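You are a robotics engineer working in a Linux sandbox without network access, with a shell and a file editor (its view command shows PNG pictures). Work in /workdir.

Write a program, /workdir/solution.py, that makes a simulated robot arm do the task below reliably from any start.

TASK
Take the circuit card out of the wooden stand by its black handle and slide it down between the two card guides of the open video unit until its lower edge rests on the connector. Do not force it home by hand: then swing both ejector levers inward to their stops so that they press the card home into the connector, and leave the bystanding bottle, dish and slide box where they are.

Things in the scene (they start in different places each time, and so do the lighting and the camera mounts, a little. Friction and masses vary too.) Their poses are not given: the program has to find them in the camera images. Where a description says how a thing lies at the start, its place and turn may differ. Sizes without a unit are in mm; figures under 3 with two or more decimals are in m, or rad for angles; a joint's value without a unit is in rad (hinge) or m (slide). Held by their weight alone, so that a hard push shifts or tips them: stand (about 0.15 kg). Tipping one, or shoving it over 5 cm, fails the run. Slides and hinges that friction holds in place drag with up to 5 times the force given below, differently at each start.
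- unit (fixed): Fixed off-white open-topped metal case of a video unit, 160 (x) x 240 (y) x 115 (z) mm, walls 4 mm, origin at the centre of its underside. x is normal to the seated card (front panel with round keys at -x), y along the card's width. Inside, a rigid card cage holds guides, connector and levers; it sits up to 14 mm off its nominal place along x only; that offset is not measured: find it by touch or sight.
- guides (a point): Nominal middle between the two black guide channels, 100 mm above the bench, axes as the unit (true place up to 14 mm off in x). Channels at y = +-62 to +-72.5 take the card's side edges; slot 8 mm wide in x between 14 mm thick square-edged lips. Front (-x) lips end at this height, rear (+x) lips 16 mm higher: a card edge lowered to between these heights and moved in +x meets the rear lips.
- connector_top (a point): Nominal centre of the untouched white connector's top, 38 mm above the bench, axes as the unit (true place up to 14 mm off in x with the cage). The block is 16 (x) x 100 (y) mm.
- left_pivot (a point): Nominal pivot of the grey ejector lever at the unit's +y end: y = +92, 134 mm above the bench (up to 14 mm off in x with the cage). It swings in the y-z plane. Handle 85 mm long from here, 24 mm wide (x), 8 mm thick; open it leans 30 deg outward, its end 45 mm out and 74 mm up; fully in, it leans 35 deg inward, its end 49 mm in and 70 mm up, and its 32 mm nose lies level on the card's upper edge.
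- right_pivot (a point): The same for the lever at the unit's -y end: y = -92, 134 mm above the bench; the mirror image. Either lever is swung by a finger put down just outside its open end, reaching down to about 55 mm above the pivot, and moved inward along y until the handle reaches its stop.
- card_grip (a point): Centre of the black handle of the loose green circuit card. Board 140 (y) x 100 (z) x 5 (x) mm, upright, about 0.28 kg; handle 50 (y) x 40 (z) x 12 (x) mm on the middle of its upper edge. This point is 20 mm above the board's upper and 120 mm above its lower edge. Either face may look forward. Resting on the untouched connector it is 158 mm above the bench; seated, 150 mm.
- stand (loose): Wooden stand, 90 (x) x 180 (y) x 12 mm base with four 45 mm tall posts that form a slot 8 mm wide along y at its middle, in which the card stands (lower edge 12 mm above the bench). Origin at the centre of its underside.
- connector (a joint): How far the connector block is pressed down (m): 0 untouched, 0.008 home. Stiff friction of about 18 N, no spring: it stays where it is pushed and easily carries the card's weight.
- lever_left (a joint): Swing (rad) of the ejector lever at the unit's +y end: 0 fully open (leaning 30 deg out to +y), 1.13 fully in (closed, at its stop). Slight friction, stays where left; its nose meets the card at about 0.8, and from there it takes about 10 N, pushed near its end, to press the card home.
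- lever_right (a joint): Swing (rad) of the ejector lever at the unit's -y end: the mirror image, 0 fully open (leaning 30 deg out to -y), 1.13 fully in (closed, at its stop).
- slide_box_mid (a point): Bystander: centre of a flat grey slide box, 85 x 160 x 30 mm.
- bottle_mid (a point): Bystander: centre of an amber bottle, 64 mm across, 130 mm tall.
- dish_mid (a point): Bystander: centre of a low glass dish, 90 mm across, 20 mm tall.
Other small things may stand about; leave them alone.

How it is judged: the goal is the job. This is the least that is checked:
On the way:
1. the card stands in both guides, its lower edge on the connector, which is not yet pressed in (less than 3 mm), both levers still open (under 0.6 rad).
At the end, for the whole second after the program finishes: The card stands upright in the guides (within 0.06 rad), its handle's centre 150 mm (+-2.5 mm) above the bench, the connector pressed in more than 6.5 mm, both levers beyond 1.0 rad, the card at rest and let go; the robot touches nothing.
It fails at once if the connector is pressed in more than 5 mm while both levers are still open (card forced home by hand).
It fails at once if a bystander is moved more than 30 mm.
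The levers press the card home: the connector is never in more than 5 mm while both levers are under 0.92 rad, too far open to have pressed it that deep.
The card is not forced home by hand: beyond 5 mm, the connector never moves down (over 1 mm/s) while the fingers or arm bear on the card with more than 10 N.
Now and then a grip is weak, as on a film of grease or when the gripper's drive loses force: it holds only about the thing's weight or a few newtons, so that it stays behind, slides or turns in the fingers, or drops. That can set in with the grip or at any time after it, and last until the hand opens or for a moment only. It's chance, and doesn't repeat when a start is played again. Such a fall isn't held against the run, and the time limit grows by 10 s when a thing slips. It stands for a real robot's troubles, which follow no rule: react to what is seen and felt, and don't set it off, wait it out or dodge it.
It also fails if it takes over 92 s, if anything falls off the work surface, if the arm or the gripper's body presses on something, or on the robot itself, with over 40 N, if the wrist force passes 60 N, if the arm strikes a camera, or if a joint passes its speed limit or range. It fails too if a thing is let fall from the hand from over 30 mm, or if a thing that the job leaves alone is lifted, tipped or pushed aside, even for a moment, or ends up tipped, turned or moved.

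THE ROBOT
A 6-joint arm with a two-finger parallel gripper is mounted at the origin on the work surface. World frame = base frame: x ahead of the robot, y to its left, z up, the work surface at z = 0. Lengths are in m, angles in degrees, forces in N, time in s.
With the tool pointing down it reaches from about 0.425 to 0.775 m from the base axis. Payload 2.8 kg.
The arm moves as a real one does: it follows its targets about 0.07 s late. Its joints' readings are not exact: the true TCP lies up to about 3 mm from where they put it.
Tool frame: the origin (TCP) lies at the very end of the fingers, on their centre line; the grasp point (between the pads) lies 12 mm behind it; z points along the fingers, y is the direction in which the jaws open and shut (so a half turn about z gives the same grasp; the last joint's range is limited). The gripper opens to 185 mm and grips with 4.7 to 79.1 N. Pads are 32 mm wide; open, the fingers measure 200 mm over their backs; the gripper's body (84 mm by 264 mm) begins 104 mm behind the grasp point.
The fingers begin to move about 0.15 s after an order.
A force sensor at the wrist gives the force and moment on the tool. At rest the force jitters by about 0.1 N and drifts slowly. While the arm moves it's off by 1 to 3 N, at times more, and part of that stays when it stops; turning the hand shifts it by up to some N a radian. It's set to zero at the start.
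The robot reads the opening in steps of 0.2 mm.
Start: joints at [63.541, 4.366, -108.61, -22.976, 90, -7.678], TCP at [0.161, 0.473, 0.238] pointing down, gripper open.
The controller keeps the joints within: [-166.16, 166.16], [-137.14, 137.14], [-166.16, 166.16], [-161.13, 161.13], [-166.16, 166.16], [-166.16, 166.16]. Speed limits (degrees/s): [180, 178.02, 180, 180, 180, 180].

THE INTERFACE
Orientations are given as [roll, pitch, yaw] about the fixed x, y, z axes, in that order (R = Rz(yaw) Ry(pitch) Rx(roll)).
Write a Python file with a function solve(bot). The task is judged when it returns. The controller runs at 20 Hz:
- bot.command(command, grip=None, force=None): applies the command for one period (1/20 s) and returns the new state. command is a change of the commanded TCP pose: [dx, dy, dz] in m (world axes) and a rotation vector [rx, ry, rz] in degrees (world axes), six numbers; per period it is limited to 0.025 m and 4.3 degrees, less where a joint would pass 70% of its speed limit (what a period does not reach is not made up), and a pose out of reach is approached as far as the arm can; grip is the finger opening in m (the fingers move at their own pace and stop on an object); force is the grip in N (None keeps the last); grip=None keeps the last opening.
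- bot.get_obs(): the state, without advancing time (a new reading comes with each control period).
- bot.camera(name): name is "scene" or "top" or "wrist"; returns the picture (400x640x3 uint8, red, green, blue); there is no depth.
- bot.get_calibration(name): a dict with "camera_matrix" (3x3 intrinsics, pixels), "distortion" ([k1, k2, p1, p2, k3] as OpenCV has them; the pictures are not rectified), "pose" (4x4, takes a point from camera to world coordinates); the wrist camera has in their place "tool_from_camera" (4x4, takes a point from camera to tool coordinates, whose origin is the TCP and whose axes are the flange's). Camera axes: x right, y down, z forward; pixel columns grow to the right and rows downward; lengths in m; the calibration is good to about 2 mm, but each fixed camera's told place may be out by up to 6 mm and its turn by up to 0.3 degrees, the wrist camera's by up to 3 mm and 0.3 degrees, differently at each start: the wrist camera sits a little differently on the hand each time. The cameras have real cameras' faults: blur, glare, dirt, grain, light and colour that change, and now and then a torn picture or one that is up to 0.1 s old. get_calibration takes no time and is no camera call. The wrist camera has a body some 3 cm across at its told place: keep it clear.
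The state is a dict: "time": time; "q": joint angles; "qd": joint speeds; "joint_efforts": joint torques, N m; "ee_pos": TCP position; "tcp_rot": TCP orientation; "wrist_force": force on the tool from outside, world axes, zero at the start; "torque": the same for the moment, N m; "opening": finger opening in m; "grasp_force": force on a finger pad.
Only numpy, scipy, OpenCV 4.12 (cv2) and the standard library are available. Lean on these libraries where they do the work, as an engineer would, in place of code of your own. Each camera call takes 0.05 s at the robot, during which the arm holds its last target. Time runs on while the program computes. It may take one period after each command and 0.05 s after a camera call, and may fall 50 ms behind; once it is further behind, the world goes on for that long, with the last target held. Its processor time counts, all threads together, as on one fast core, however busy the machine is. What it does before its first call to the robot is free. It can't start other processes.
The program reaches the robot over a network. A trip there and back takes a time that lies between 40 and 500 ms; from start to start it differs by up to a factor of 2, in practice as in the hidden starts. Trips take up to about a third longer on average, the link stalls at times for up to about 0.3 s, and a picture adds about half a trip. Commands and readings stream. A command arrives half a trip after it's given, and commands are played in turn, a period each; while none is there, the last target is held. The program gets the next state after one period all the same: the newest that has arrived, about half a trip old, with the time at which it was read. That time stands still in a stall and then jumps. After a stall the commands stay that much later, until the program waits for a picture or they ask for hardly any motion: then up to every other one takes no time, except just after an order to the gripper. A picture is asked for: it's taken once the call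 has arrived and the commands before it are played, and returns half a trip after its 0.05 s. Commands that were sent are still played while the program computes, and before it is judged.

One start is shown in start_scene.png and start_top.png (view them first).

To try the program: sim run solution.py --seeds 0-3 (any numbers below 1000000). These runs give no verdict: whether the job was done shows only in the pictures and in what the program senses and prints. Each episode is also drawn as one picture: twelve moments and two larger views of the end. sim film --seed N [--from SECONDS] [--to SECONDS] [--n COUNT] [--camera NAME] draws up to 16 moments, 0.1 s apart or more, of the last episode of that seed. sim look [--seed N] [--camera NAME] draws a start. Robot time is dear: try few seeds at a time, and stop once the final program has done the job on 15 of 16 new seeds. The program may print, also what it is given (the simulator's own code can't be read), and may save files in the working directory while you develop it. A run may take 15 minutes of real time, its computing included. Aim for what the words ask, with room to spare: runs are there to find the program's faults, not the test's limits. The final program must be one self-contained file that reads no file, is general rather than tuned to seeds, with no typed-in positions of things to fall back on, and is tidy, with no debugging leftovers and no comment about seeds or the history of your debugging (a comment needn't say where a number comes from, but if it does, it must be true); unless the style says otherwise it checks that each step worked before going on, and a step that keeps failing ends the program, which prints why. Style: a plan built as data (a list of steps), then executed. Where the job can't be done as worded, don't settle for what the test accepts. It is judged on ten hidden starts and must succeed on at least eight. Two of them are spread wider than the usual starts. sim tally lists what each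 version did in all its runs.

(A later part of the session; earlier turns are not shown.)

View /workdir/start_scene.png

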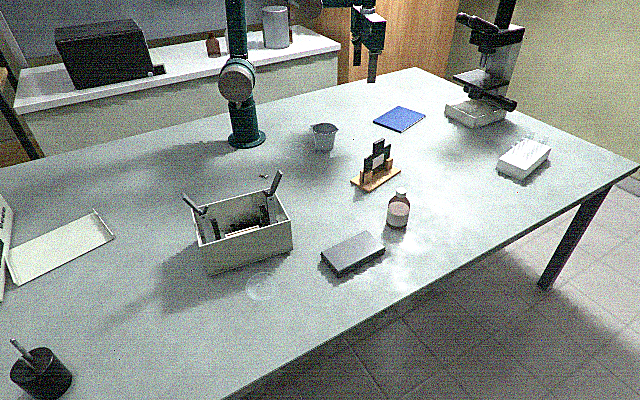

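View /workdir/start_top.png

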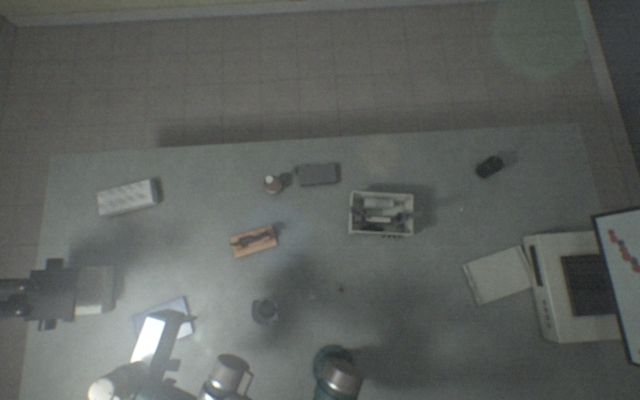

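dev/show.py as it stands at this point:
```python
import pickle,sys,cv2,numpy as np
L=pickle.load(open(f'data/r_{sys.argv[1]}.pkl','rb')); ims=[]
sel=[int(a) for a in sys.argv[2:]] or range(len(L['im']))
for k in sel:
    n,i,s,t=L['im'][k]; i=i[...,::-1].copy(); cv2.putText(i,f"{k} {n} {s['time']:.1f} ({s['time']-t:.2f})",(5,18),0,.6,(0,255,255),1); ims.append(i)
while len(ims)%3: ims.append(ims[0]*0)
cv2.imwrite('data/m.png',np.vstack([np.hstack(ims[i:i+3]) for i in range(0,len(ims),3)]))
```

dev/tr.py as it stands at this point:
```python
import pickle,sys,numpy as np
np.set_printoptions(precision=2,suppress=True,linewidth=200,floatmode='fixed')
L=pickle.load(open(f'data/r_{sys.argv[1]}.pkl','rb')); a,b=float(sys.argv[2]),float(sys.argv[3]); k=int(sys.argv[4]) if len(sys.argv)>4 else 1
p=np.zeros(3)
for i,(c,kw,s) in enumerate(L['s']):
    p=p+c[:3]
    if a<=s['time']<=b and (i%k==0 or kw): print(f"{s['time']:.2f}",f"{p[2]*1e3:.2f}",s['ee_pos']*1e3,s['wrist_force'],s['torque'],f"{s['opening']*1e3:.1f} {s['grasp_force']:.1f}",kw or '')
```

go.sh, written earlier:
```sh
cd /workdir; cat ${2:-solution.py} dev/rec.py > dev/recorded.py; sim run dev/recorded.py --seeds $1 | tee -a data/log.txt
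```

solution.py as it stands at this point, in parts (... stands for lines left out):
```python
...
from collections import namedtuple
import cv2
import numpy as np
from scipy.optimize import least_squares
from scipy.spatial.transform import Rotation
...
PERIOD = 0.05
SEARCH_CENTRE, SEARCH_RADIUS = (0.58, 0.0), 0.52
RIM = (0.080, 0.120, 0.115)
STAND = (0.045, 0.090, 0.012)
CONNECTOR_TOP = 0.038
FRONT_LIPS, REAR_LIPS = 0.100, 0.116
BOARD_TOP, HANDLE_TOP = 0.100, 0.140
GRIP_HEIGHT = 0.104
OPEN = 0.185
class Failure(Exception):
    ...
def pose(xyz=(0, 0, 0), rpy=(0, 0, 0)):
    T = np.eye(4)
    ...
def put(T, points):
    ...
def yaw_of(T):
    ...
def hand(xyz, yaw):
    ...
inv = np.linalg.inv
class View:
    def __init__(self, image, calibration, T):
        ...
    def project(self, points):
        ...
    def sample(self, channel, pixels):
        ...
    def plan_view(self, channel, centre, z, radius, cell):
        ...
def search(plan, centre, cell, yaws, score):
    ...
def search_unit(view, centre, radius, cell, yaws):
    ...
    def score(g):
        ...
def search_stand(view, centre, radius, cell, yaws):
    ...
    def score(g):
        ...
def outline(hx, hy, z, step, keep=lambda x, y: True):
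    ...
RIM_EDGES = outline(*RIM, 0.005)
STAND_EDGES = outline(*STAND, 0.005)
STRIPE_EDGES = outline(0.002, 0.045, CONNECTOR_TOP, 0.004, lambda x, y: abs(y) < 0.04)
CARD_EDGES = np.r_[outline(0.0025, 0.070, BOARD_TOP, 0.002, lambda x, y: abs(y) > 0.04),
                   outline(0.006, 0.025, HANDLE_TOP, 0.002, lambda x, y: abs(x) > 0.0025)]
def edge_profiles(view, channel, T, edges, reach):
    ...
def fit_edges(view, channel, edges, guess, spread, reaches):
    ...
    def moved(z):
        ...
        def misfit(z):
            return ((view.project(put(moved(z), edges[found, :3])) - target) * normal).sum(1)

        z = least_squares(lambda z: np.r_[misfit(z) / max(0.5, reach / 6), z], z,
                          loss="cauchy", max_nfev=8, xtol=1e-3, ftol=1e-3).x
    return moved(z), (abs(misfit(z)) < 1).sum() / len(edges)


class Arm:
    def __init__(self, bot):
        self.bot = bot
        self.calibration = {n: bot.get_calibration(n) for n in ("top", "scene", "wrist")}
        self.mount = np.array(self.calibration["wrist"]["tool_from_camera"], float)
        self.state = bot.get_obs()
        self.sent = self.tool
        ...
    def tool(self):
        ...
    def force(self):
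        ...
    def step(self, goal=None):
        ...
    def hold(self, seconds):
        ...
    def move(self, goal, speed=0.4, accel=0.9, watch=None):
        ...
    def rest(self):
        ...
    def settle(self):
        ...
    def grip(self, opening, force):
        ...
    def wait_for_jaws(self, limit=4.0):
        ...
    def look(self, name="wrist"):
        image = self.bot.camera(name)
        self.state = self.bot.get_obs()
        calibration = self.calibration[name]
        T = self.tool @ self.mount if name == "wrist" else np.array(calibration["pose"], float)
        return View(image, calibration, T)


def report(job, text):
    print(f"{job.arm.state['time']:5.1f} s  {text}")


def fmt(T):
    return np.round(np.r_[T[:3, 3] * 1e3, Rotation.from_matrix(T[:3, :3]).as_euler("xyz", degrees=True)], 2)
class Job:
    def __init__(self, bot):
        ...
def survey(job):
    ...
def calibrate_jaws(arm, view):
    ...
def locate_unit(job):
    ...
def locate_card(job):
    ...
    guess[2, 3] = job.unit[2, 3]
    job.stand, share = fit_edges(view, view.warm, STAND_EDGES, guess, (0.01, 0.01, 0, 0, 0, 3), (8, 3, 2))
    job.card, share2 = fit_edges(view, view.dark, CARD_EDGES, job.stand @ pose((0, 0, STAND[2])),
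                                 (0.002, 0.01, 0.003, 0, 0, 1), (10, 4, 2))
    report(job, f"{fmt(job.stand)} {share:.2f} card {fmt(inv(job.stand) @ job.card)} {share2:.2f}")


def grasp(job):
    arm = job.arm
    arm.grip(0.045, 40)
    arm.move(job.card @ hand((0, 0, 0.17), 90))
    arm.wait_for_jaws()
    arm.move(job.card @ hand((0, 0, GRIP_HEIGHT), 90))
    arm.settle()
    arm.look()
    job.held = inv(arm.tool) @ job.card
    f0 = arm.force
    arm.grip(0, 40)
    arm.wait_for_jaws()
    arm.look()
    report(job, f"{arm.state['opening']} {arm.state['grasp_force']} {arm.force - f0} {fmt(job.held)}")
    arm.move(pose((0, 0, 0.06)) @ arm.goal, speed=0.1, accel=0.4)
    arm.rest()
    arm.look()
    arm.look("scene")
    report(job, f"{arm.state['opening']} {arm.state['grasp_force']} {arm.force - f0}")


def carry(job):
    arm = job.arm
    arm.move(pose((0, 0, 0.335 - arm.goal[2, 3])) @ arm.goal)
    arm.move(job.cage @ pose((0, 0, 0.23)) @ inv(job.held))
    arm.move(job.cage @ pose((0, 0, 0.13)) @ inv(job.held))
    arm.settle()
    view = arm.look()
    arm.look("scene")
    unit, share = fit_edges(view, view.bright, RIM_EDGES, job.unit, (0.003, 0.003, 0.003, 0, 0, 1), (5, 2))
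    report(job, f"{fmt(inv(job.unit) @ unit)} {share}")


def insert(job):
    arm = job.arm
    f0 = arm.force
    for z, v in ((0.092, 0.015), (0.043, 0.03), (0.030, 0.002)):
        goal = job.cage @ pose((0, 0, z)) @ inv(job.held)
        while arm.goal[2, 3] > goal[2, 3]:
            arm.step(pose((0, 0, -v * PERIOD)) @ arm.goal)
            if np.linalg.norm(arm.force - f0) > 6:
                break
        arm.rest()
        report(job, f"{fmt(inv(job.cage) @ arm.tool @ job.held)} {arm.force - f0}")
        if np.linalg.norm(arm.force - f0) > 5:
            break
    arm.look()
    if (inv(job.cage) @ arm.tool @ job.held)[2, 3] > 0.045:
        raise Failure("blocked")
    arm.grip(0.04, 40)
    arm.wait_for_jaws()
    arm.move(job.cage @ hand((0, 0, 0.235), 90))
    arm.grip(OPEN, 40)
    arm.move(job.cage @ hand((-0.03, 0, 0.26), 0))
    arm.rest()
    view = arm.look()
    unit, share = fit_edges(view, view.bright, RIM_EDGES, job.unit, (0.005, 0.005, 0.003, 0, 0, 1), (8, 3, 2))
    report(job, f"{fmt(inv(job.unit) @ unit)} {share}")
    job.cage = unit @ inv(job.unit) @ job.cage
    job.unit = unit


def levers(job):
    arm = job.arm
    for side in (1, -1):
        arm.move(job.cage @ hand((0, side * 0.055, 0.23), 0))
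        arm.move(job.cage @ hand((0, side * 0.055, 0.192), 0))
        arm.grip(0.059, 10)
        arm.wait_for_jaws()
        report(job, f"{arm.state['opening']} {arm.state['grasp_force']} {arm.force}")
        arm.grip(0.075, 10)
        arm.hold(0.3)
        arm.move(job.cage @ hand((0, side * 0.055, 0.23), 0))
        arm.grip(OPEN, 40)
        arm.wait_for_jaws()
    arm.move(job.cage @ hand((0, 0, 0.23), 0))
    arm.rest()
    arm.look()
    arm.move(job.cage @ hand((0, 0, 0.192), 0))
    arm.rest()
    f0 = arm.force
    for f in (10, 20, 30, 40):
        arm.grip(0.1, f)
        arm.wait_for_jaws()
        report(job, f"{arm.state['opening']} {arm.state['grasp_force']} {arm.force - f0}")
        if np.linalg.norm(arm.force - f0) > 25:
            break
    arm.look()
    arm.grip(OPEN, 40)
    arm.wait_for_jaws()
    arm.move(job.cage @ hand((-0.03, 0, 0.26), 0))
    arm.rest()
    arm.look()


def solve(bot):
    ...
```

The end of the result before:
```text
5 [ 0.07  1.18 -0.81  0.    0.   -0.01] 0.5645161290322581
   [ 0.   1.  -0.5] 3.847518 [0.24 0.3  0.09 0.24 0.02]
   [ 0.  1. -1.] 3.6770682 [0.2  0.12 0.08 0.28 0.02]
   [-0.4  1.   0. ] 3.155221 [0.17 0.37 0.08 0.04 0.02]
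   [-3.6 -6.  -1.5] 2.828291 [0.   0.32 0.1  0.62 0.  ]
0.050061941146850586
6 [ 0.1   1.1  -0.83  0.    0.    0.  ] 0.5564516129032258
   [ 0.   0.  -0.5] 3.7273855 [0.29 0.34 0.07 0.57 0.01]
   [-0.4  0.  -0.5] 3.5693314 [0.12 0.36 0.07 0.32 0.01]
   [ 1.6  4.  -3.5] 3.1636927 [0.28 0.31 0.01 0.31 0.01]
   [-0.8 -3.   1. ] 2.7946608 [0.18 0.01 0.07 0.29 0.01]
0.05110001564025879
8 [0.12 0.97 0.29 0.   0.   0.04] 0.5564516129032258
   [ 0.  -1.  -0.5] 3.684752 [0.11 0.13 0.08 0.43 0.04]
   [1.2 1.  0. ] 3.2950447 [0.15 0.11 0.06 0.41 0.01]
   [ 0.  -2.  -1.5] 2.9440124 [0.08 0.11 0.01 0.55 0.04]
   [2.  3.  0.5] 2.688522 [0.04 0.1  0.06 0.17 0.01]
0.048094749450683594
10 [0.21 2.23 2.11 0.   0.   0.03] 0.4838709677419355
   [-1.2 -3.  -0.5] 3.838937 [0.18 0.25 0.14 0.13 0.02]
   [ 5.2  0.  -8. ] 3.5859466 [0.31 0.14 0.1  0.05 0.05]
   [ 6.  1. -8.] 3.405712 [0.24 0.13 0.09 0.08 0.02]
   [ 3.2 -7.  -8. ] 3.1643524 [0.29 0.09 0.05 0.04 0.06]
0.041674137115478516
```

```bash
cd /workdir; python3 - <<'E'
s=open('solution.py').read()
head=s[:s.index('class Arm:')]
body='''CARD_ENDS = ((0, 0.070, BOARD_TOP), (0, -0.070, BOARD_TOP), (0, 0.025, HANDLE_TOP), (-0.004, -0.025, HANDLE_TOP))


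def find_slip(view, card):
    slope = cv2.Sobel(np.log(cv2.GaussianBlur(view.image.astype(np.float32), (0, 0), 0.7) + 15), -1, 0, 1) / 8
    slope = np.linalg.norm(cv2.blur(slope, (7, 1)), axis=2)
    dy, dz, tilt = np.meshgrid(np.arange(-15, 16) * 0.0004, np.arange(-36, 5) * 0.001, np.radians(np.arange(-20, 21) / 2))
    score = 0
    for x, y, z in CARD_ENDS:
        z -= 0.12
        points = np.stack([np.full_like(dy, x), dy + y * np.cos(tilt) - z * np.sin(tilt),
                           dz + 0.12 + y * np.sin(tilt) + z * np.cos(tilt)], -1)
        pixels = view.project(put(card, points)).reshape(len(dy), -1, 2)
        score = score + np.tanh(view.sample(slope, pixels) / 0.1).reshape(dy.shape)
    near = (abs(dy) < 0.0013) & (abs(dz) < 0.0021) & (abs(tilt) < np.radians(1.1))
    k = np.unravel_index(score.argmax(), score.shape)
    print("   slip?", np.r_[dy[k] * 1e3, dz[k] * 1e3, np.degrees(tilt[k])], score[k], score[near].max())
    if score[near].max() > score[k] - 0.4:
        return np.eye(4), score[near].max()
    return pose((0, dy[k], dz[k] + 0.12), (np.degrees(tilt[k]), 0, 0)) @ pose((0, 0, -0.12)), score[k]


class Arm:
    def __init__(self, bot):
        self.bot = bot
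        self.calibration = {n: bot.get_calibration(n) for n in ("top", "scene", "wrist")}
        self.mount = np.array(self.calibration["wrist"]["tool_from_camera"], float)
        self.state = bot.get_obs()
        self.fresh = True
        self.sent = self.tool
        self.goal = self.tool
        self.trim = np.zeros(3)
        self.jaws = {}

    @property
    def tool(self):
        return pose(self.state["ee_pos"], self.state["tcp_rot"])

    @property
    def force(self):
        return np.array(self.state["wrist_force"], float)

    @property
    def opening(self):
        return self.state["opening"]

    def step(self, goal=None):
        if goal is not None:
            self.goal = goal
        target = pose(self.trim) @ self.goal
        turn = Rotation.from_matrix(target[:3, :3] @ self.sent[:3, :3].T).as_rotvec(degrees=True)
        state = self.bot.command(np.r_[target[:3, 3] - self.sent[:3, 3], turn], **self.jaws)
        self.fresh = state["time"] > self.state["time"]
        self.state, self.sent, self.jaws = state, target, {}

    def hold(self, seconds):
        for _ in range(round(seconds / PERIOD)):
            self.step()

    def move(self, *goals, speed=0.4, accel=1.0, overlap=0.35):
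        legs, start, begin, clock = [], self.goal, self.goal, 0.0
        for goal in goals:
            shift = goal[:3, 3] - begin[:3, 3]
            turn = Rotation.from_matrix(goal[:3, :3] @ begin[:3, :3].T).as_rotvec()
            length, angle = np.linalg.norm(shift), np.degrees(np.linalg.norm(turn))
            seconds = max(1.6 * length / speed, np.sqrt(5 * length / accel), 1.6 * angle / 75, 0.15)
            if legs:
                clock -= overlap * min(seconds, legs[-1][1])
            legs.append((clock, seconds, shift, turn))
            begin, clock = goal, clock + seconds
        for t in np.arange(1, np.ceil(clock / PERIOD) + 1) * PERIOD:
            T = start.copy()
            for since, seconds, shift, turn in legs:
                u = 0.5 - 0.5 * np.cos(np.pi * np.clip((t - since) / seconds, 0, 1))
                T[:3, :3] = Rotation.from_rotvec(u * turn).as_matrix() @ T[:3, :3]
                T[:3, 3] += u * shift
            self.step(T)

    def rest(self):
        self.hold(0.1)
        still = 0
        for _ in range(30):
            before = self.tool[:3, 3]
            self.step()
            if self.fresh:
                still = still + 1 if np.linalg.norm(self.tool[:3, 3] - before) < 1.5e-4 else 0
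            if still >= 2 and np.linalg.norm(self.goal[:3, 3] - self.tool[:3, 3]) < 0.004:
                break

    def settle(self):
        self.rest()
        for _ in range(2):
            error = self.goal[:3, 3] - self.tool[:3, 3]
            if np.linalg.norm(error[:2]) < 5e-4:
                break
            self.trim = self.trim + 0.7 * np.clip(error, -0.002, 0.002)
            self.hold(0.1)
            self.rest()

    def lower(self, z, speed, limit, unloaded):
        lead = 0.001 + 0.1 * speed
        for _ in range(round((2 * abs(self.goal[2, 3] - z) / speed + 2) / PERIOD)):
            if np.linalg.norm(self.force - unloaded) > limit:
                self.goal = pose((0, 0, self.tool[2, 3] - self.goal[2, 3] - 0.0005)) @ self.goal
                return True
            if self.goal[2, 3] <= z + 1e-6:
                return False
            down = min(speed * PERIOD, self.goal[2, 3] - z, max(0, self.goal[2, 3] - self.tool[2, 3] + lead))
            self.step(pose((0, 0, -down)) @ self.goal)
        return True

    def grip(self, opening, force):
        self.jaws = {"grip": opening, "force": force}

    def wait_for_jaws(self, limit=4.0):
        self.hold(0.3)
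        still = 0
        for _ in range(round(limit / PERIOD)):
            before = self.opening
            self.step()
            if self.fresh:
                still = still + 1 if abs(self.opening - before) < 3e-4 else 0
            if still >= 3:
                break

    def look(self, name="wrist"):
        image = self.bot.camera(name)
        self.state = self.bot.get_obs()
        calibration = self.calibration[name]
        T = self.tool @ self.mount if name == "wrist" else np.array(calibration["pose"], float)
        return View(image, calibration, T)


'''
tail=s[s.index('def report(job'):]
a=tail.index('def grasp(job)'); b=tail.index('def levers(job)')
tail=tail[:a]+'''def grasp(job):
    arm = job.arm
    arm.grip(0.045, 40)
    arm.move(job.card @ hand((0, 0, 0.16), 90))
    arm.wait_for_jaws()
    arm.move(job.card @ hand((0, 0, GRIP_HEIGHT), 90))
    arm.settle()
    job.held = inv(arm.tool) @ job.card
    job.empty = arm.force
    arm.grip(0, 40)
    arm.wait_for_jaws()
    report(job, f"gripped {arm.state['opening']} {arm.state['grasp_force']} {arm.force - job.empty} {fmt(job.held)}")
    arm.move(pose((0, 0, 0.012)) @ arm.goal, accel=0.4)
    arm.rest()
    view = arm.look()
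    report(job, f"lifted {arm.state['opening']} {arm.state['grasp_force']} {arm.force - job.empty}")
    card, share = fit_edges(view, view.dark, CARD_EDGES, arm.tool @ job.held, (.002, 0, 0, 0, 0, .5), (5, 2))
    job.held = inv(arm.tool) @ card
    print("   held", fmt(job.held), share)
    slip, score = find_slip(view, card)
    if slip[2, 3] < -0.004 or score < 2.5:
        arm.grip(0.045, 40)
        arm.wait_for_jaws()
        arm.move(pose((0, 0, 0.1)) @ arm.goal)
        raise Failure("stayed")


def carry(job):
    arm = job.arm
    here = (inv(job.cage) @ job.card)[:3, 3]
    side = np.sign(here[0])
    y = np.clip(here[1], -0.24, 0.24)
    gate = (side * max(0.04, abs(here[0] * y / here[1])), y, 0.16)
    arm.move(pose((0, 0, 0.16 + GRIP_HEIGHT - arm.goal[2, 3])) @ arm.goal,
             *[job.cage @ pose(p) @ inv(job.held) for p in (gate, (side * 0.04, 0, 0.16))])
    arm.rest()
    view = arm.look()
    report(job, f"carried {arm.state['opening']} {arm.state['grasp_force']} {arm.force - job.empty}")
    if arm.opening < 0.008:
        arm.look("scene"), arm.look("top")
        raise Failure("dropped")
    slip, score = find_slip(view, arm.tool @ job.held)
    job.held = job.held @ slip
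    unit, share = fit_edges(view, view.bright, RIM_EDGES, job.unit, (0.003, 0.003, 0.003, 0, 0, 1), (5, 2))
    report(job, f"{fmt(inv(job.unit) @ unit)} {share}")
    job.cage = unit @ inv(job.unit) @ job.cage
    job.unit = unit


def insert(job):
    arm = job.arm
    above = lambda z: job.cage @ pose((0, 0, z)) @ inv(job.held)
    arm.move(above(0.15), above(0.123))
    arm.settle()
    f0 = arm.force
    for z, v, limit in ((0.094, 0.02, 4), (0.044, 0.04, 6), (0.030, 0.004, 3.5)):
        touched = arm.lower(above(z)[2, 3], v, limit, f0)
        report(job, f"{fmt(inv(job.cage) @ arm.tool @ job.held)} {arm.force - f0} {arm.state['grasp_force']:.1f}")
        if touched:
            break
    arm.rest()
    arm.look()
    if (inv(job.cage) @ arm.tool @ job.held)[2, 3] > 0.045 or not touched:
        arm.look("scene"), arm.look("top")
        raise Failure("blocked")
    arm.grip(0.04, 40)
    arm.wait_for_jaws()
    arm.move(job.cage @ hand((0, 0, 0.235), 90))
    arm.grip(OPEN, 40)
    arm.move(job.cage @ hand((0, 0, 0.235), 0))
    arm.rest()
    view = arm.look()
    unit, share = fit_edges(view, view.bright, RIM_EDGES, job.unit, (0.005, 0.005, 0.003, 0, 0, 1), (8, 3, 2))
    report(job, f"{fmt(inv(job.unit) @ unit)} {share}")
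    job.cage = unit @ inv(job.unit) @ job.cage
    job.unit = unit


'''+tail[b:]
tail=tail.replace("(10, 20, 30, 40)","(12, 25, 40)").replace("hand((-0.03, 0, 0.26), 0)","hand((0, 0, 0.235), 0)")
open('solution.py','w').write(head+body+tail)
E
bash dev/go.sh 4-7
```

```text
seed 4: stopped at 22.27 s: the program stopped with an error, or used up its computing time (22.27 s, 0.17 s of it while the program computed)
  peaks (forces smoothed over 0.04 s; joint_speed as a share of its limit): {'wrist_N': 14.61, 'joint_speed': 0.3}
  printed:
    Traceback (most recent call last):
      File "/workdir/dev/recorded.py", line 497, in solve
        try: _solve(B())
             ~~~~~~^^^^^
      File "/workdir/dev/recorded.py", line 483, in solve
        step(job)
        ~~~~^^^^^
      File "/workdir/dev/recorded.py", line 433, in insert
        raise Failure("blocked")
    program.Failure: blocked
      0.3 s  0.25 [527.72 237.63   0.     0.     0.   -15.  ] 0.28 [ 516. -268.    0.    0.    0.    0.]
    jaws [0.    0.26  1.193] 1.0
      3.0 s  [535.95 240.89  -2.27   0.     0.   -14.76] 0.93 cage [1.25 0.   0.   0.   0.   0.  ] 1.00
      5.5 s  [ 521.94 -273.14   -2.27    0.      0.     -1.63] 0.87 card [ 0.67  4.58 12.22  0.    0.   -0.05] 0.66
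      8.9 s  gripped 0.011781 39.95906352996826 [ 0.152  0.379 -0.34 ] [ -0.47  -0.6  104.06 179.87   0.01  90.01]
      9.7 s  lifted 0.011781 39.95744168758392 [-0.109 -0.445 -2.235]
       held [ -0.47   0.14 104.06 179.87   0.01  89.87] 0.5080645161290323
       slip? [ 2. -1.  3.] 3.9614363 3.1304703
     12.5 s  carried 0.011781 39.95771884918213 [-0.282 -0.284 -2.241]
       slip? [ 1.2 -2.   3.5] 3.7888258 3.0720937
     12.5 s  [-0.22  0.18 -0.33  0.    0.    0.04] 0.80625
     21.7 s  [  2.79  -0.46 124.6    0.06  -0.81   0.07] [-0.241  0.648  0.681] 40.8
    data/r_3fb6.pkl
seed 5: ran (39.68 s, 0.11 s of it while the program computed)
  peaks (forces smoothed over 0.04 s; joint_speed as a share of its limit): {'wrist_N': 12.2, 'joint_speed': 0.45}
  printed:
      0.3 s  0.32 [ 416.95 -288.54    0.      0.      0.     -6.  ] 0.22 [454.27 178.03   0.     0.     0.   -12.  ]
    jaws [0.    1.108 0.118] 1.0
      4.6 s  [ 419.76 -298.71   -0.83    0.      0.     -7.96] 0.94 cage [14.05  0.    0.    0.    0.    0.  ] 1.00
      6.9 s  [458.1  176.48  -0.83   0.     0.   -11.39] 0.98 card [ 0.14  3.17 12.48  0.    0.    0.06] 0.84
     10.3 s  gripped 0.011781 39.960150718688965 [-0.141  1.477  2.648] [ -0.83  -0.45 104.31 179.87  -0.07  90.03]
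     11.2 s  lifted 0.011781 39.96100902557373 [-0.302  0.248 -2.357]
       held [ -0.83  -0.13 104.31 179.87  -0.07  90.12] 0.5
       slip? [ 1.6 -2.   5.5] 3.0948544 2.820771
     14.0 s  carried 0.011781 39.9626362323761 [ 0.062 -0.032 -2.106]
       slip? [2.8 1.  6. ] 3.3486404 3.0664573
     14.0 s  [-0.14  0.   -0.4   0.    0.   -0.  ] 0.80625
     17.6 s  [-0.11  0.31 96.04  0.12 -0.03 -0.  ] [-0.217 -0.079  0.073] 40.0
     19.2 s  [-0.21  0.17 46.57  0.1  -0.01 -0.  ] [-0.307  0.523  0.109] 40.0
     20.7 s  [ 0.25 -0.12 38.97  0.06 -0.07 -0.  ] [-0.521  0.769  4.252] 40.0
     24.9 s  [ 1.82 -1.19  0.13  0.    0.   -0.04] 0.93125
     27.0 s  0.059092 2.281134130898863 [5.55  3.168 2.948]
     31.3 s  0.059092 1.5509414440020919 [ 0.018 -3.218  2.016]
     35.5 s  0.11294799999999999 8.746668733656406 [ 0.522 -0.372 -3.717]
     36.0 s  0.1122 18.486141900066286 [ 1.696 -2.068 -6.789]
     36.4 s  0.11163899999999999 29.321368178352714 [  2.125  -2.595 -11.433]
    data/r_43a8.pkl
seed 6: ran (37.63 s, 0.33 s of it while the program computed)
  peaks (forces smoothed over 0.04 s; joint_speed as a share of its limit): {'wrist_N': 9.42, 'joint_speed': 0.41}
  printed:
      0.4 s  0.12 [448.47 279.28   0.     0.     0.    -6.  ] 0.24 [ 514.26 -187.4     0.      0.      0.     15.  ]
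    jaws [ 0.     1.119 -3.181] 1.0
      2.8 s  [456.1  282.97   2.02   0.     0.    -4.71] 0.94 cage [-10.93   0.     0.     0.     0.     0.  ] 1.00
      5.2 s  [ 518.66 -190.68    2.02    0.      0.     12.91] 0.99 card [ 0.82  3.16 13.11  0.    0.    0.01] 0.69
      8.5 s  gripped 0.011781 39.93303894996643 [-0.341  1.468  1.816] [  0.37  -1.64 105.64 179.98  -0.13  90.01]
      9.3 s  lifted 0.011781 39.93196785449982 [ 0.185 -0.07  -2.954]
       held [  0.37  -0.23 105.64 179.98  -0.13  89.96] 0.5645161290322581
       slip? [ 0.4 -1.   0. ] 3.9192863 3.9192863
     12.1 s  carried 0.011781 39.93190884590149 [ 0.3   -0.156 -2.737]
       slip? [ 0.4 -1.   0. ] 3.5046144 3.5046144
     12.1 s  [-0.27  0.04 -0.15  0.    0.   -0.03] 0.84375
     15.4 s  [ 0.08 -0.01 95.91  0.1  -0.02  0.01] [0.442 0.588 0.158] 39.9
     17.0 s  [ 0.06 -0.01 46.83  0.1  -0.02  0.01] [-0.123  0.202  0.142] 39.9
     18.5 s  [ 0.38  0.38 39.15  0.15 -0.06  0.01] [-0.457 -0.028  3.805] 39.9
     22.7 s  [-0.64  1.58  0.14  0.    0.    0.07] 0.925
     24.8 s  0.059092 1.378643618663773 [0.814 1.089 1.074]
     29.0 s  0.059092 0.9451038774568588 [ 1.906 -3.605  0.196]
     33.5 s  0.109208 8.49834146341891 [ 0.289  3.662 -4.569]
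     33.9 s  0.108647 18.69892310758587 [ 1.052  4.365 -6.035]
     34.4 s  0.107899 30.756348164286464 [ 2.218  4.852 -6.423]
    data/r_1d8a.pkl
seed 7: ran (38.76 s, 0.12 s of it while the program computed)
  peaks (forces smoothed over 0.04 s; joint_speed as a share of its limit): {'wrist_N': 11.42, 'joint_speed': 0.41}
  printed:
      0.3 s  0.32 [424.83 -84.77   0.     0.     0.    -9.  ] 0.29 [556. 148.   0.   0.   0.   0.]
    jaws [ 0.    -0.279 -1.784] 1.0
      4.0 s  [425.97 -91.71   0.8    0.     0.    -9.76] 0.94 cage [-0.71 -0.    0.    0.    0.   -0.  ] 1.00
      5.6 s  [562.35 148.04   0.8    0.     0.     1.96] 0.99 card [-0.7   0.77 11.94  0.    0.    0.08] 0.96
      9.1 s  gripped 0.011781 39.98346984386444 [-0.762  1.52   3.534] [ -0.81  -0.73 105.47 179.89  -0.03  90.01]
      9.9 s  lifted 0.011781 39.98401701450348 [-0.412  0.028 -2.576]
       held [ -0.81  -0.28 105.47 179.89  -0.03  89.86] 0.5403225806451613
       slip? [0.8 0.  0.5] 3.857273 3.857273
     12.3 s  carried 0.011781 39.984612464904785 [ 0.313 -0.099 -2.64 ]
       slip? [ 0.4 -1.   0.5] 3.7872546 3.7872546
     12.3 s  [-0.07  0.4  -0.09  0.    0.   -0.02] 0.83125
     16.1 s  [ 0.2   0.1  95.54  0.12 -0.02  0.  ] [-0.289 -0.072  0.39 ] 40.0
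     17.7 s  [ 0.18 -0.09 46.95  0.1  -0.02 -0.03] [ 0.177 -0.163  0.008] 40.0
     19.6 s  [ 0.69  0.07 38.07  0.08 -0.08  0.01] [-0.537  0.509  4.263] 40.0
     23.7 s  [-1.04  1.51  0.3   0.    0.    0.03] 0.93125
     25.8 s  0.059092 1.3331960840150714 [ 0.29   1.897 -2.175]
     30.0 s  0.059092 2.424900163896382 [ 2.049 -6.061  2.26 ]
     34.5 s  0.110704 8.583116715018377 [-1.846  3.949 -4.411]
     35.0 s  0.109956 18.073004655889235 [-2.552  4.508 -8.407]
     35.4 s  0.10939499999999999 30.094712781719863 [-4.304  5.05  -9.081]
    data/r_da11.pkl
seed 4 drawn, picture: /workdir/pics/film_9_4.png
seed 5 drawn, picture: /workdir/pics/film_9_5.png
seed 6 drawn, picture: /workdir/pics/film_9_6.png
seed 7 drawn, picture: /workdir/pics/film_9_7.png
4 run
```

```bash
cd /workdir; python3 dev/show.py 3fb6; python3 - <<'E'
import pickle,cv2,numpy as np
z=lambda i:cv2.resize((255*(i/255.)**.7).astype(np.uint8)[70:400,260:340,::-1],None,fx=3.8,fy=3.8,interpolation=cv2.INTER_CUBIC)
ims=[]
for r in ('3fb6','43a8','1d8a'):
    L=pickle.load(open(f'data/r_{r}.pkl','rb')); ims+=[z(L['im'][k][1]) for k in(4,5)]
cv2.imwrite('data/z.png',np.hstack(ims))
E
python3 dev/tr.py 3fb6 12.5 22 6
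```

View /workdir/data/m.png

View /workdir/data/z.png

```text
12.57 22.57 [576.44 229.25 262.73] [ 0.49 -0.31 -2.90] [-0.06 -0.02  0.00] 11.8 40.0 
12.88 12.86 [547.56 236.69 254.68] [-0.14  0.55 -2.04] [ 0.11  0.06 -0.00] 11.8 40.0 
13.18 -11.72 [538.56 238.02 237.24] [11.84 -2.81  0.09] [-1.18 -3.68  1.02] 12.2 40.6 
13.47 -11.72 [538.23 237.41 230.89] [12.74 -5.38 -4.18] [-1.52 -4.06  1.18] 12.2 40.7 
13.78 -11.72 [538.24 237.41 230.90] [12.58 -5.36 -4.24] [-1.52 -4.06  1.17] 12.2 40.7 
14.07 -11.72 [538.24 237.41 230.90] [12.79 -5.47 -4.26] [-1.52 -4.07  1.18] 12.2 40.7 
14.38 -11.72 [538.24 237.40 230.90] [12.69 -5.38 -4.23] [-1.51 -4.06  1.17] 12.2 40.7 
14.68 -11.72 [538.23 237.41 230.89] [12.59 -5.32 -4.21] [-1.51 -4.07  1.17] 12.2 40.7 
14.97 -13.12 [538.21 237.60 230.13] [12.91 -4.26  1.11] [-1.54 -4.05  1.17] 12.2 40.7 
15.28 -13.12 [538.20 237.58 230.07] [12.92 -4.98  0.20] [-1.59 -4.05  1.18] 12.2 40.7 
15.57 -13.12 [538.21 237.58 230.09] [12.95 -4.76 -0.01] [-1.57 -4.07  1.18] 12.2 40.7 
15.88 -13.12 [538.20 237.58 230.07] [12.93 -4.81  0.03] [-1.59 -4.06  1.18] 12.2 40.7 
16.18 -13.12 [538.21 237.57 230.08] [12.91 -4.81  0.16] [-1.59 -4.06  1.17] 12.2 40.7 
16.48 -13.12 [538.21 237.57 230.08] [12.84 -4.92  0.07] [-1.59 -4.05  1.17] 12.2 40.7 
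16.77 -14.52 [537.43 238.17 228.68] [13.81 -5.00  0.45] [-1.73 -4.32  1.26] 12.3 40.9 
17.07 -15.57 [537.61 238.21 228.48] [13.07 -5.12  2.35] [-1.88 -4.11  1.21] 12.3 40.8 
17.38 -15.87 [537.48 238.18 228.18] [13.48 -4.39  0.69] [-1.59 -4.25  1.24] 12.3 40.8 
17.68 -15.94 [537.52 238.19 228.13] [13.53 -4.77  0.96] [-1.63 -4.22  1.23] 12.3 40.8 
17.98 -15.94 [537.52 238.20 228.14] [13.53 -4.50  0.85] [-1.62 -4.21  1.22] 12.3 40.8 
18.27 -15.94 [537.52 238.19 228.13] [13.45 -4.66  0.95] [-1.63 -4.23  1.23] 12.3 40.8 
18.57 -15.94 [537.51 238.19 228.13] [13.45 -4.66  0.85] [-1.63 -4.21  1.23] 12.3 40.8 
18.88 -15.95 [537.51 238.20 228.12] [13.45 -4.57  1.05] [-1.62 -4.22  1.23] 12.3 40.8 
19.18 -15.95 [537.52 238.19 228.13] [13.44 -4.58  0.88] [-1.62 -4.21  1.23] 12.3 40.8 
19.48 -15.95 [537.52 238.18 228.13] [13.60 -4.65  0.89] [-1.62 -4.21  1.23] 12.3 40.8 
19.77 -15.95 [537.51 238.18 228.12] [13.42 -4.67  0.85] [-1.62 -4.22  1.24] 12.3 40.8 
20.07 -15.95 [537.52 238.20 228.14] [13.50 -4.54  0.97] [-1.62 -4.20  1.22] 12.3 40.8 
20.38 -15.95 [537.51 238.19 228.13] [13.52 -4.70  0.81] [-1.62 -4.22  1.22] 12.3 40.8 
20.68 -15.95 [537.52 238.18 228.13] [13.46 -4.52  0.98] [-1.63 -4.21  1.23] 12.3 40.8 
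20.98 -15.95 [537.52 238.19 228.12] [13.33 -4.73  0.85] [-1.62 -4.22  1.22] 12.3 40.8 
21.27 -15.95 [537.52 238.20 228.14] [13.34 -4.48  1.03] [-1.61 -4.21  1.24] 12.3 40.8 
21.57 -15.95 [537.52 238.19 228.13] [13.52 -4.75  0.89] [-1.62 -4.21  1.22] 12.3 40.8 
21.88 -15.95 [537.51 238.20 228.13] [13.51 -4.58  0.90] [-1.62 -4.23  1.22] 12.3 40.8
```

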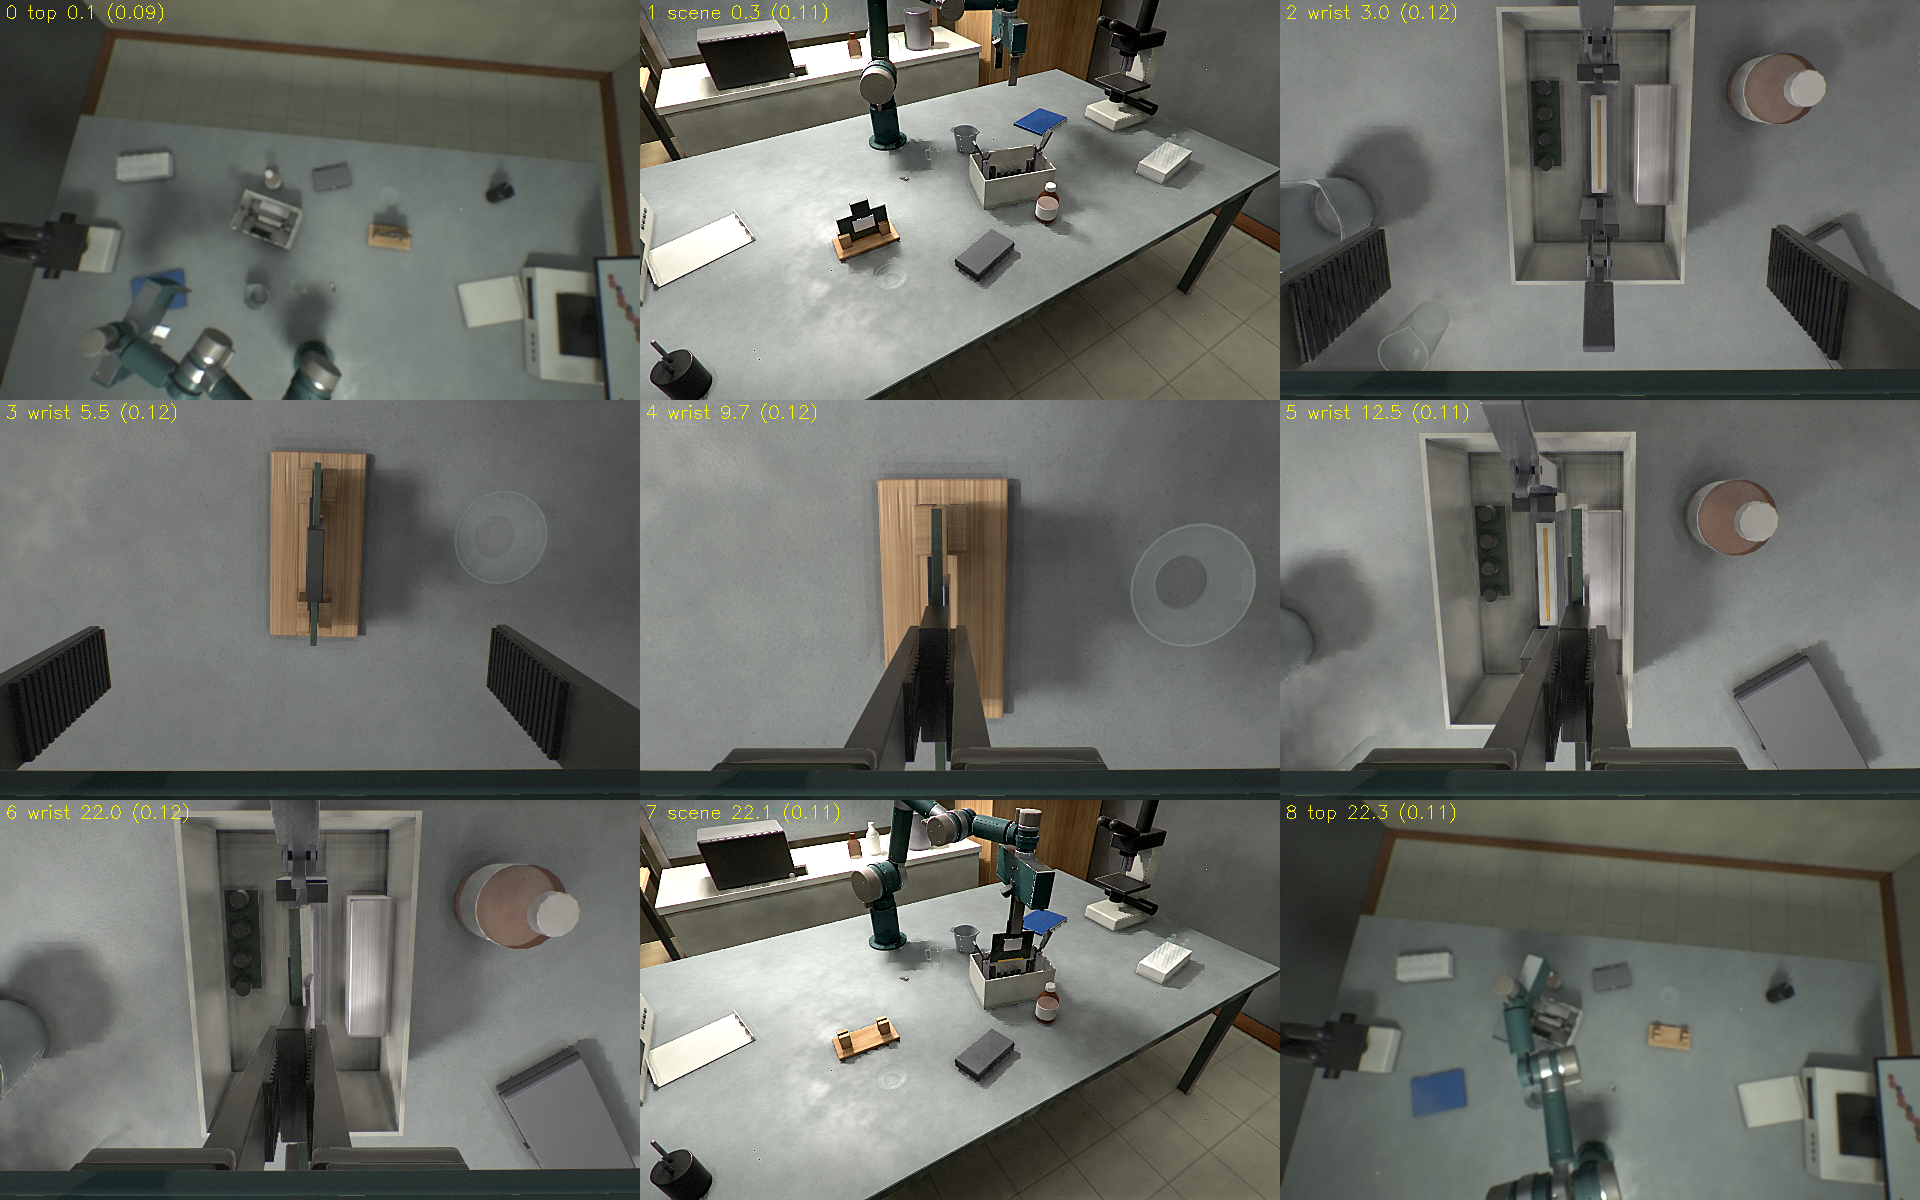

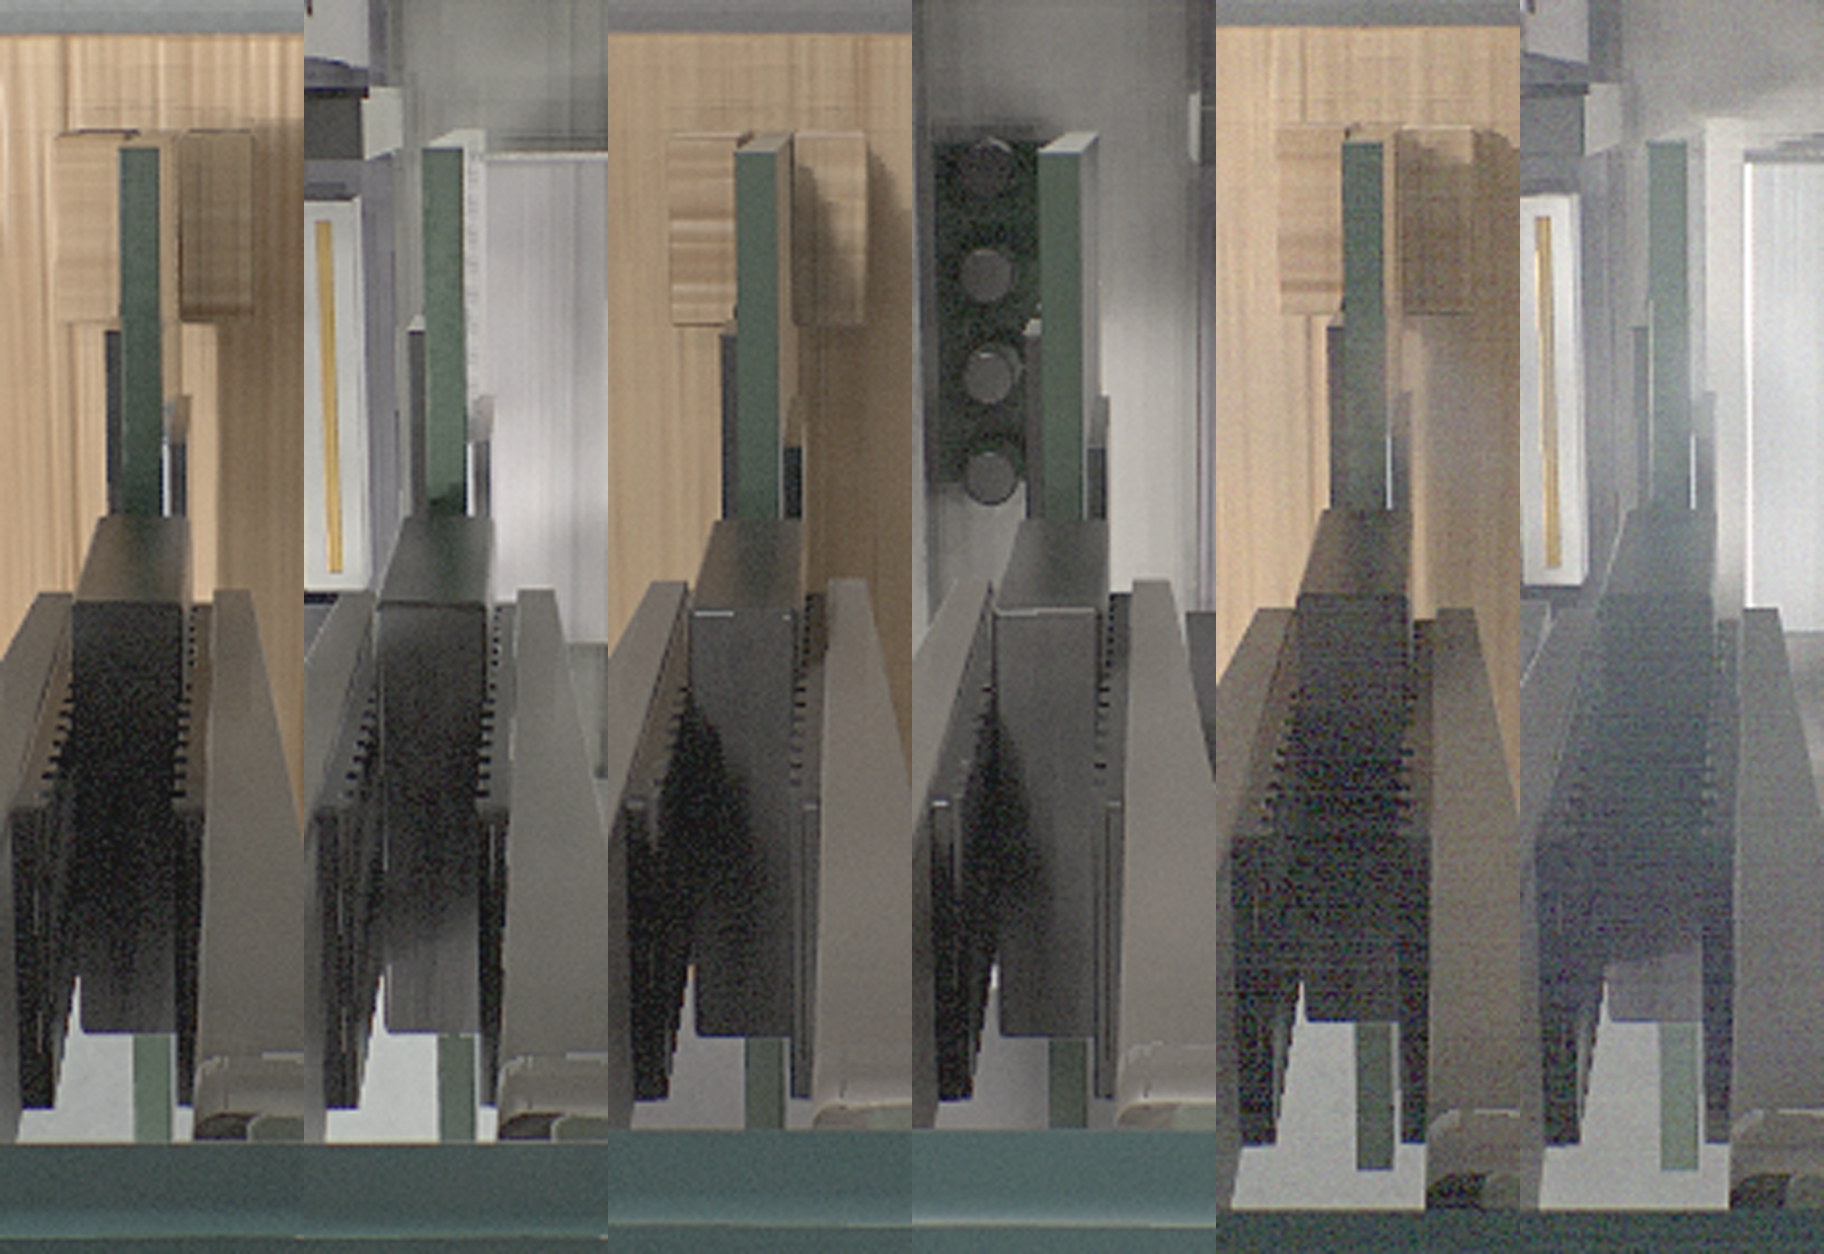

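```bash
cd /workdir; cat > dev/t4.py <<'E'
import sys,pickle,time; sys.path.insert(0,'.')
from solution import *
np.set_printoptions(precision=2,suppress=True,linewidth=150)
def prof(v,at,reach=8):
    steps=np.arange(-reach-1,reach+1.01,.25)
    px=np.stack(np.broadcast_arrays(at[0]+np.arange(-2,3)[:,None],at[1]+steps[None]),-1)
    val=np.log(v.sample(cv2.GaussianBlur(v.image.astype(np.float32),(0,0),.7),px).mean(0)+15)
    return steps[4:-4],np.linalg.norm(val[8:]-val[:-8],axis=1)
for r,ks,dy in (('840f',(5,6,8,10),-1.77),('3fb6',(4,5,6),.26+.7),('43a8',(4,5,6),1.1+.3),('1d8a',(4,5,6),1.1+1.4),('da11',(4,5,6),-.28+.45)):
    L=pickle.load(open(f'data/r_{r}.pkl','rb')); M=np.array(L['cal']['wrist']['tool_from_camera']); M[1,3]-=dy*1e-3
    H=inv(hand((0,0,.104),90))
    for k in ks:
        v=View(L['im'][k][1],L['cal']['wrist'],M); o=[]
        for at in v.project(put(H,[(0,.07,.1),(-.0035,-.025,.14),(0,.025,.14)])):
            s,g=prof(v,at); o+=[s[g.argmax()],g.max(),np.median(g)]
        print(r,k,np.array(o))
E
python3 dev/t4.py; python3 dev/show.py 1d8a 0 1 2 3 7 10
```

View /workdir/data/m.png

```text
840f 5 [-3.    0.5   0.02 -3.75  1.21  0.02 -1.    0.23  0.03]
840f 6 [-2.25  0.59  0.04 -3.75  1.18  0.04 -1.    0.21  0.03]
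840f 8 [-5.    0.32  0.06 -3.75  1.22  0.18 -3.75  0.17  0.04]
840f 10 [-5.    0.5   0.05  6.25  1.    0.11 -3.    0.35  0.04]
3fb6 4 [-1.    0.73  0.06 -3.5   1.52  0.02 -2.    0.6   0.05]
3fb6 5 [-1.    1.    0.08 -3.5   1.25  0.01 -2.    0.36  0.08]
3fb6 6 [-4.    0.23  0.04 -2.75  1.19  0.06 -2.    0.76  0.06]
43a8 4 [ 0.75  0.69  0.11 -2.5   1.41  0.03 -0.75  0.12  0.04]
43a8 5 [ 1.    1.03  0.1  -1.75  0.85  0.02 -1.    0.58  0.07]
43a8 6 [-8.    0.47  0.13 -1.75  0.57  0.16 -0.75  0.46  0.06]
1d8a 4 [-2.    0.74  0.08 -6.5   1.52  0.02 -2.    0.21  0.07]
1d8a 5 [-2.25  0.5   0.04 -5.75  0.79  0.03 -4.    0.12  0.03]
1d8a 6 [-2.    0.56  0.16  6.25  0.37  0.08 -4.    0.28  0.08]
da11 4 [-1.    0.54  0.07 -3.75  1.48  0.02 -1.    0.39  0.03]
da11 5 [-0.25  0.79  0.03 -3.75  1.43  0.01 -1.    0.29  0.03]
da11 6 [-3.25  0.31  0.06  7.25  0.61  0.07 -1.    0.32  0.03]
```

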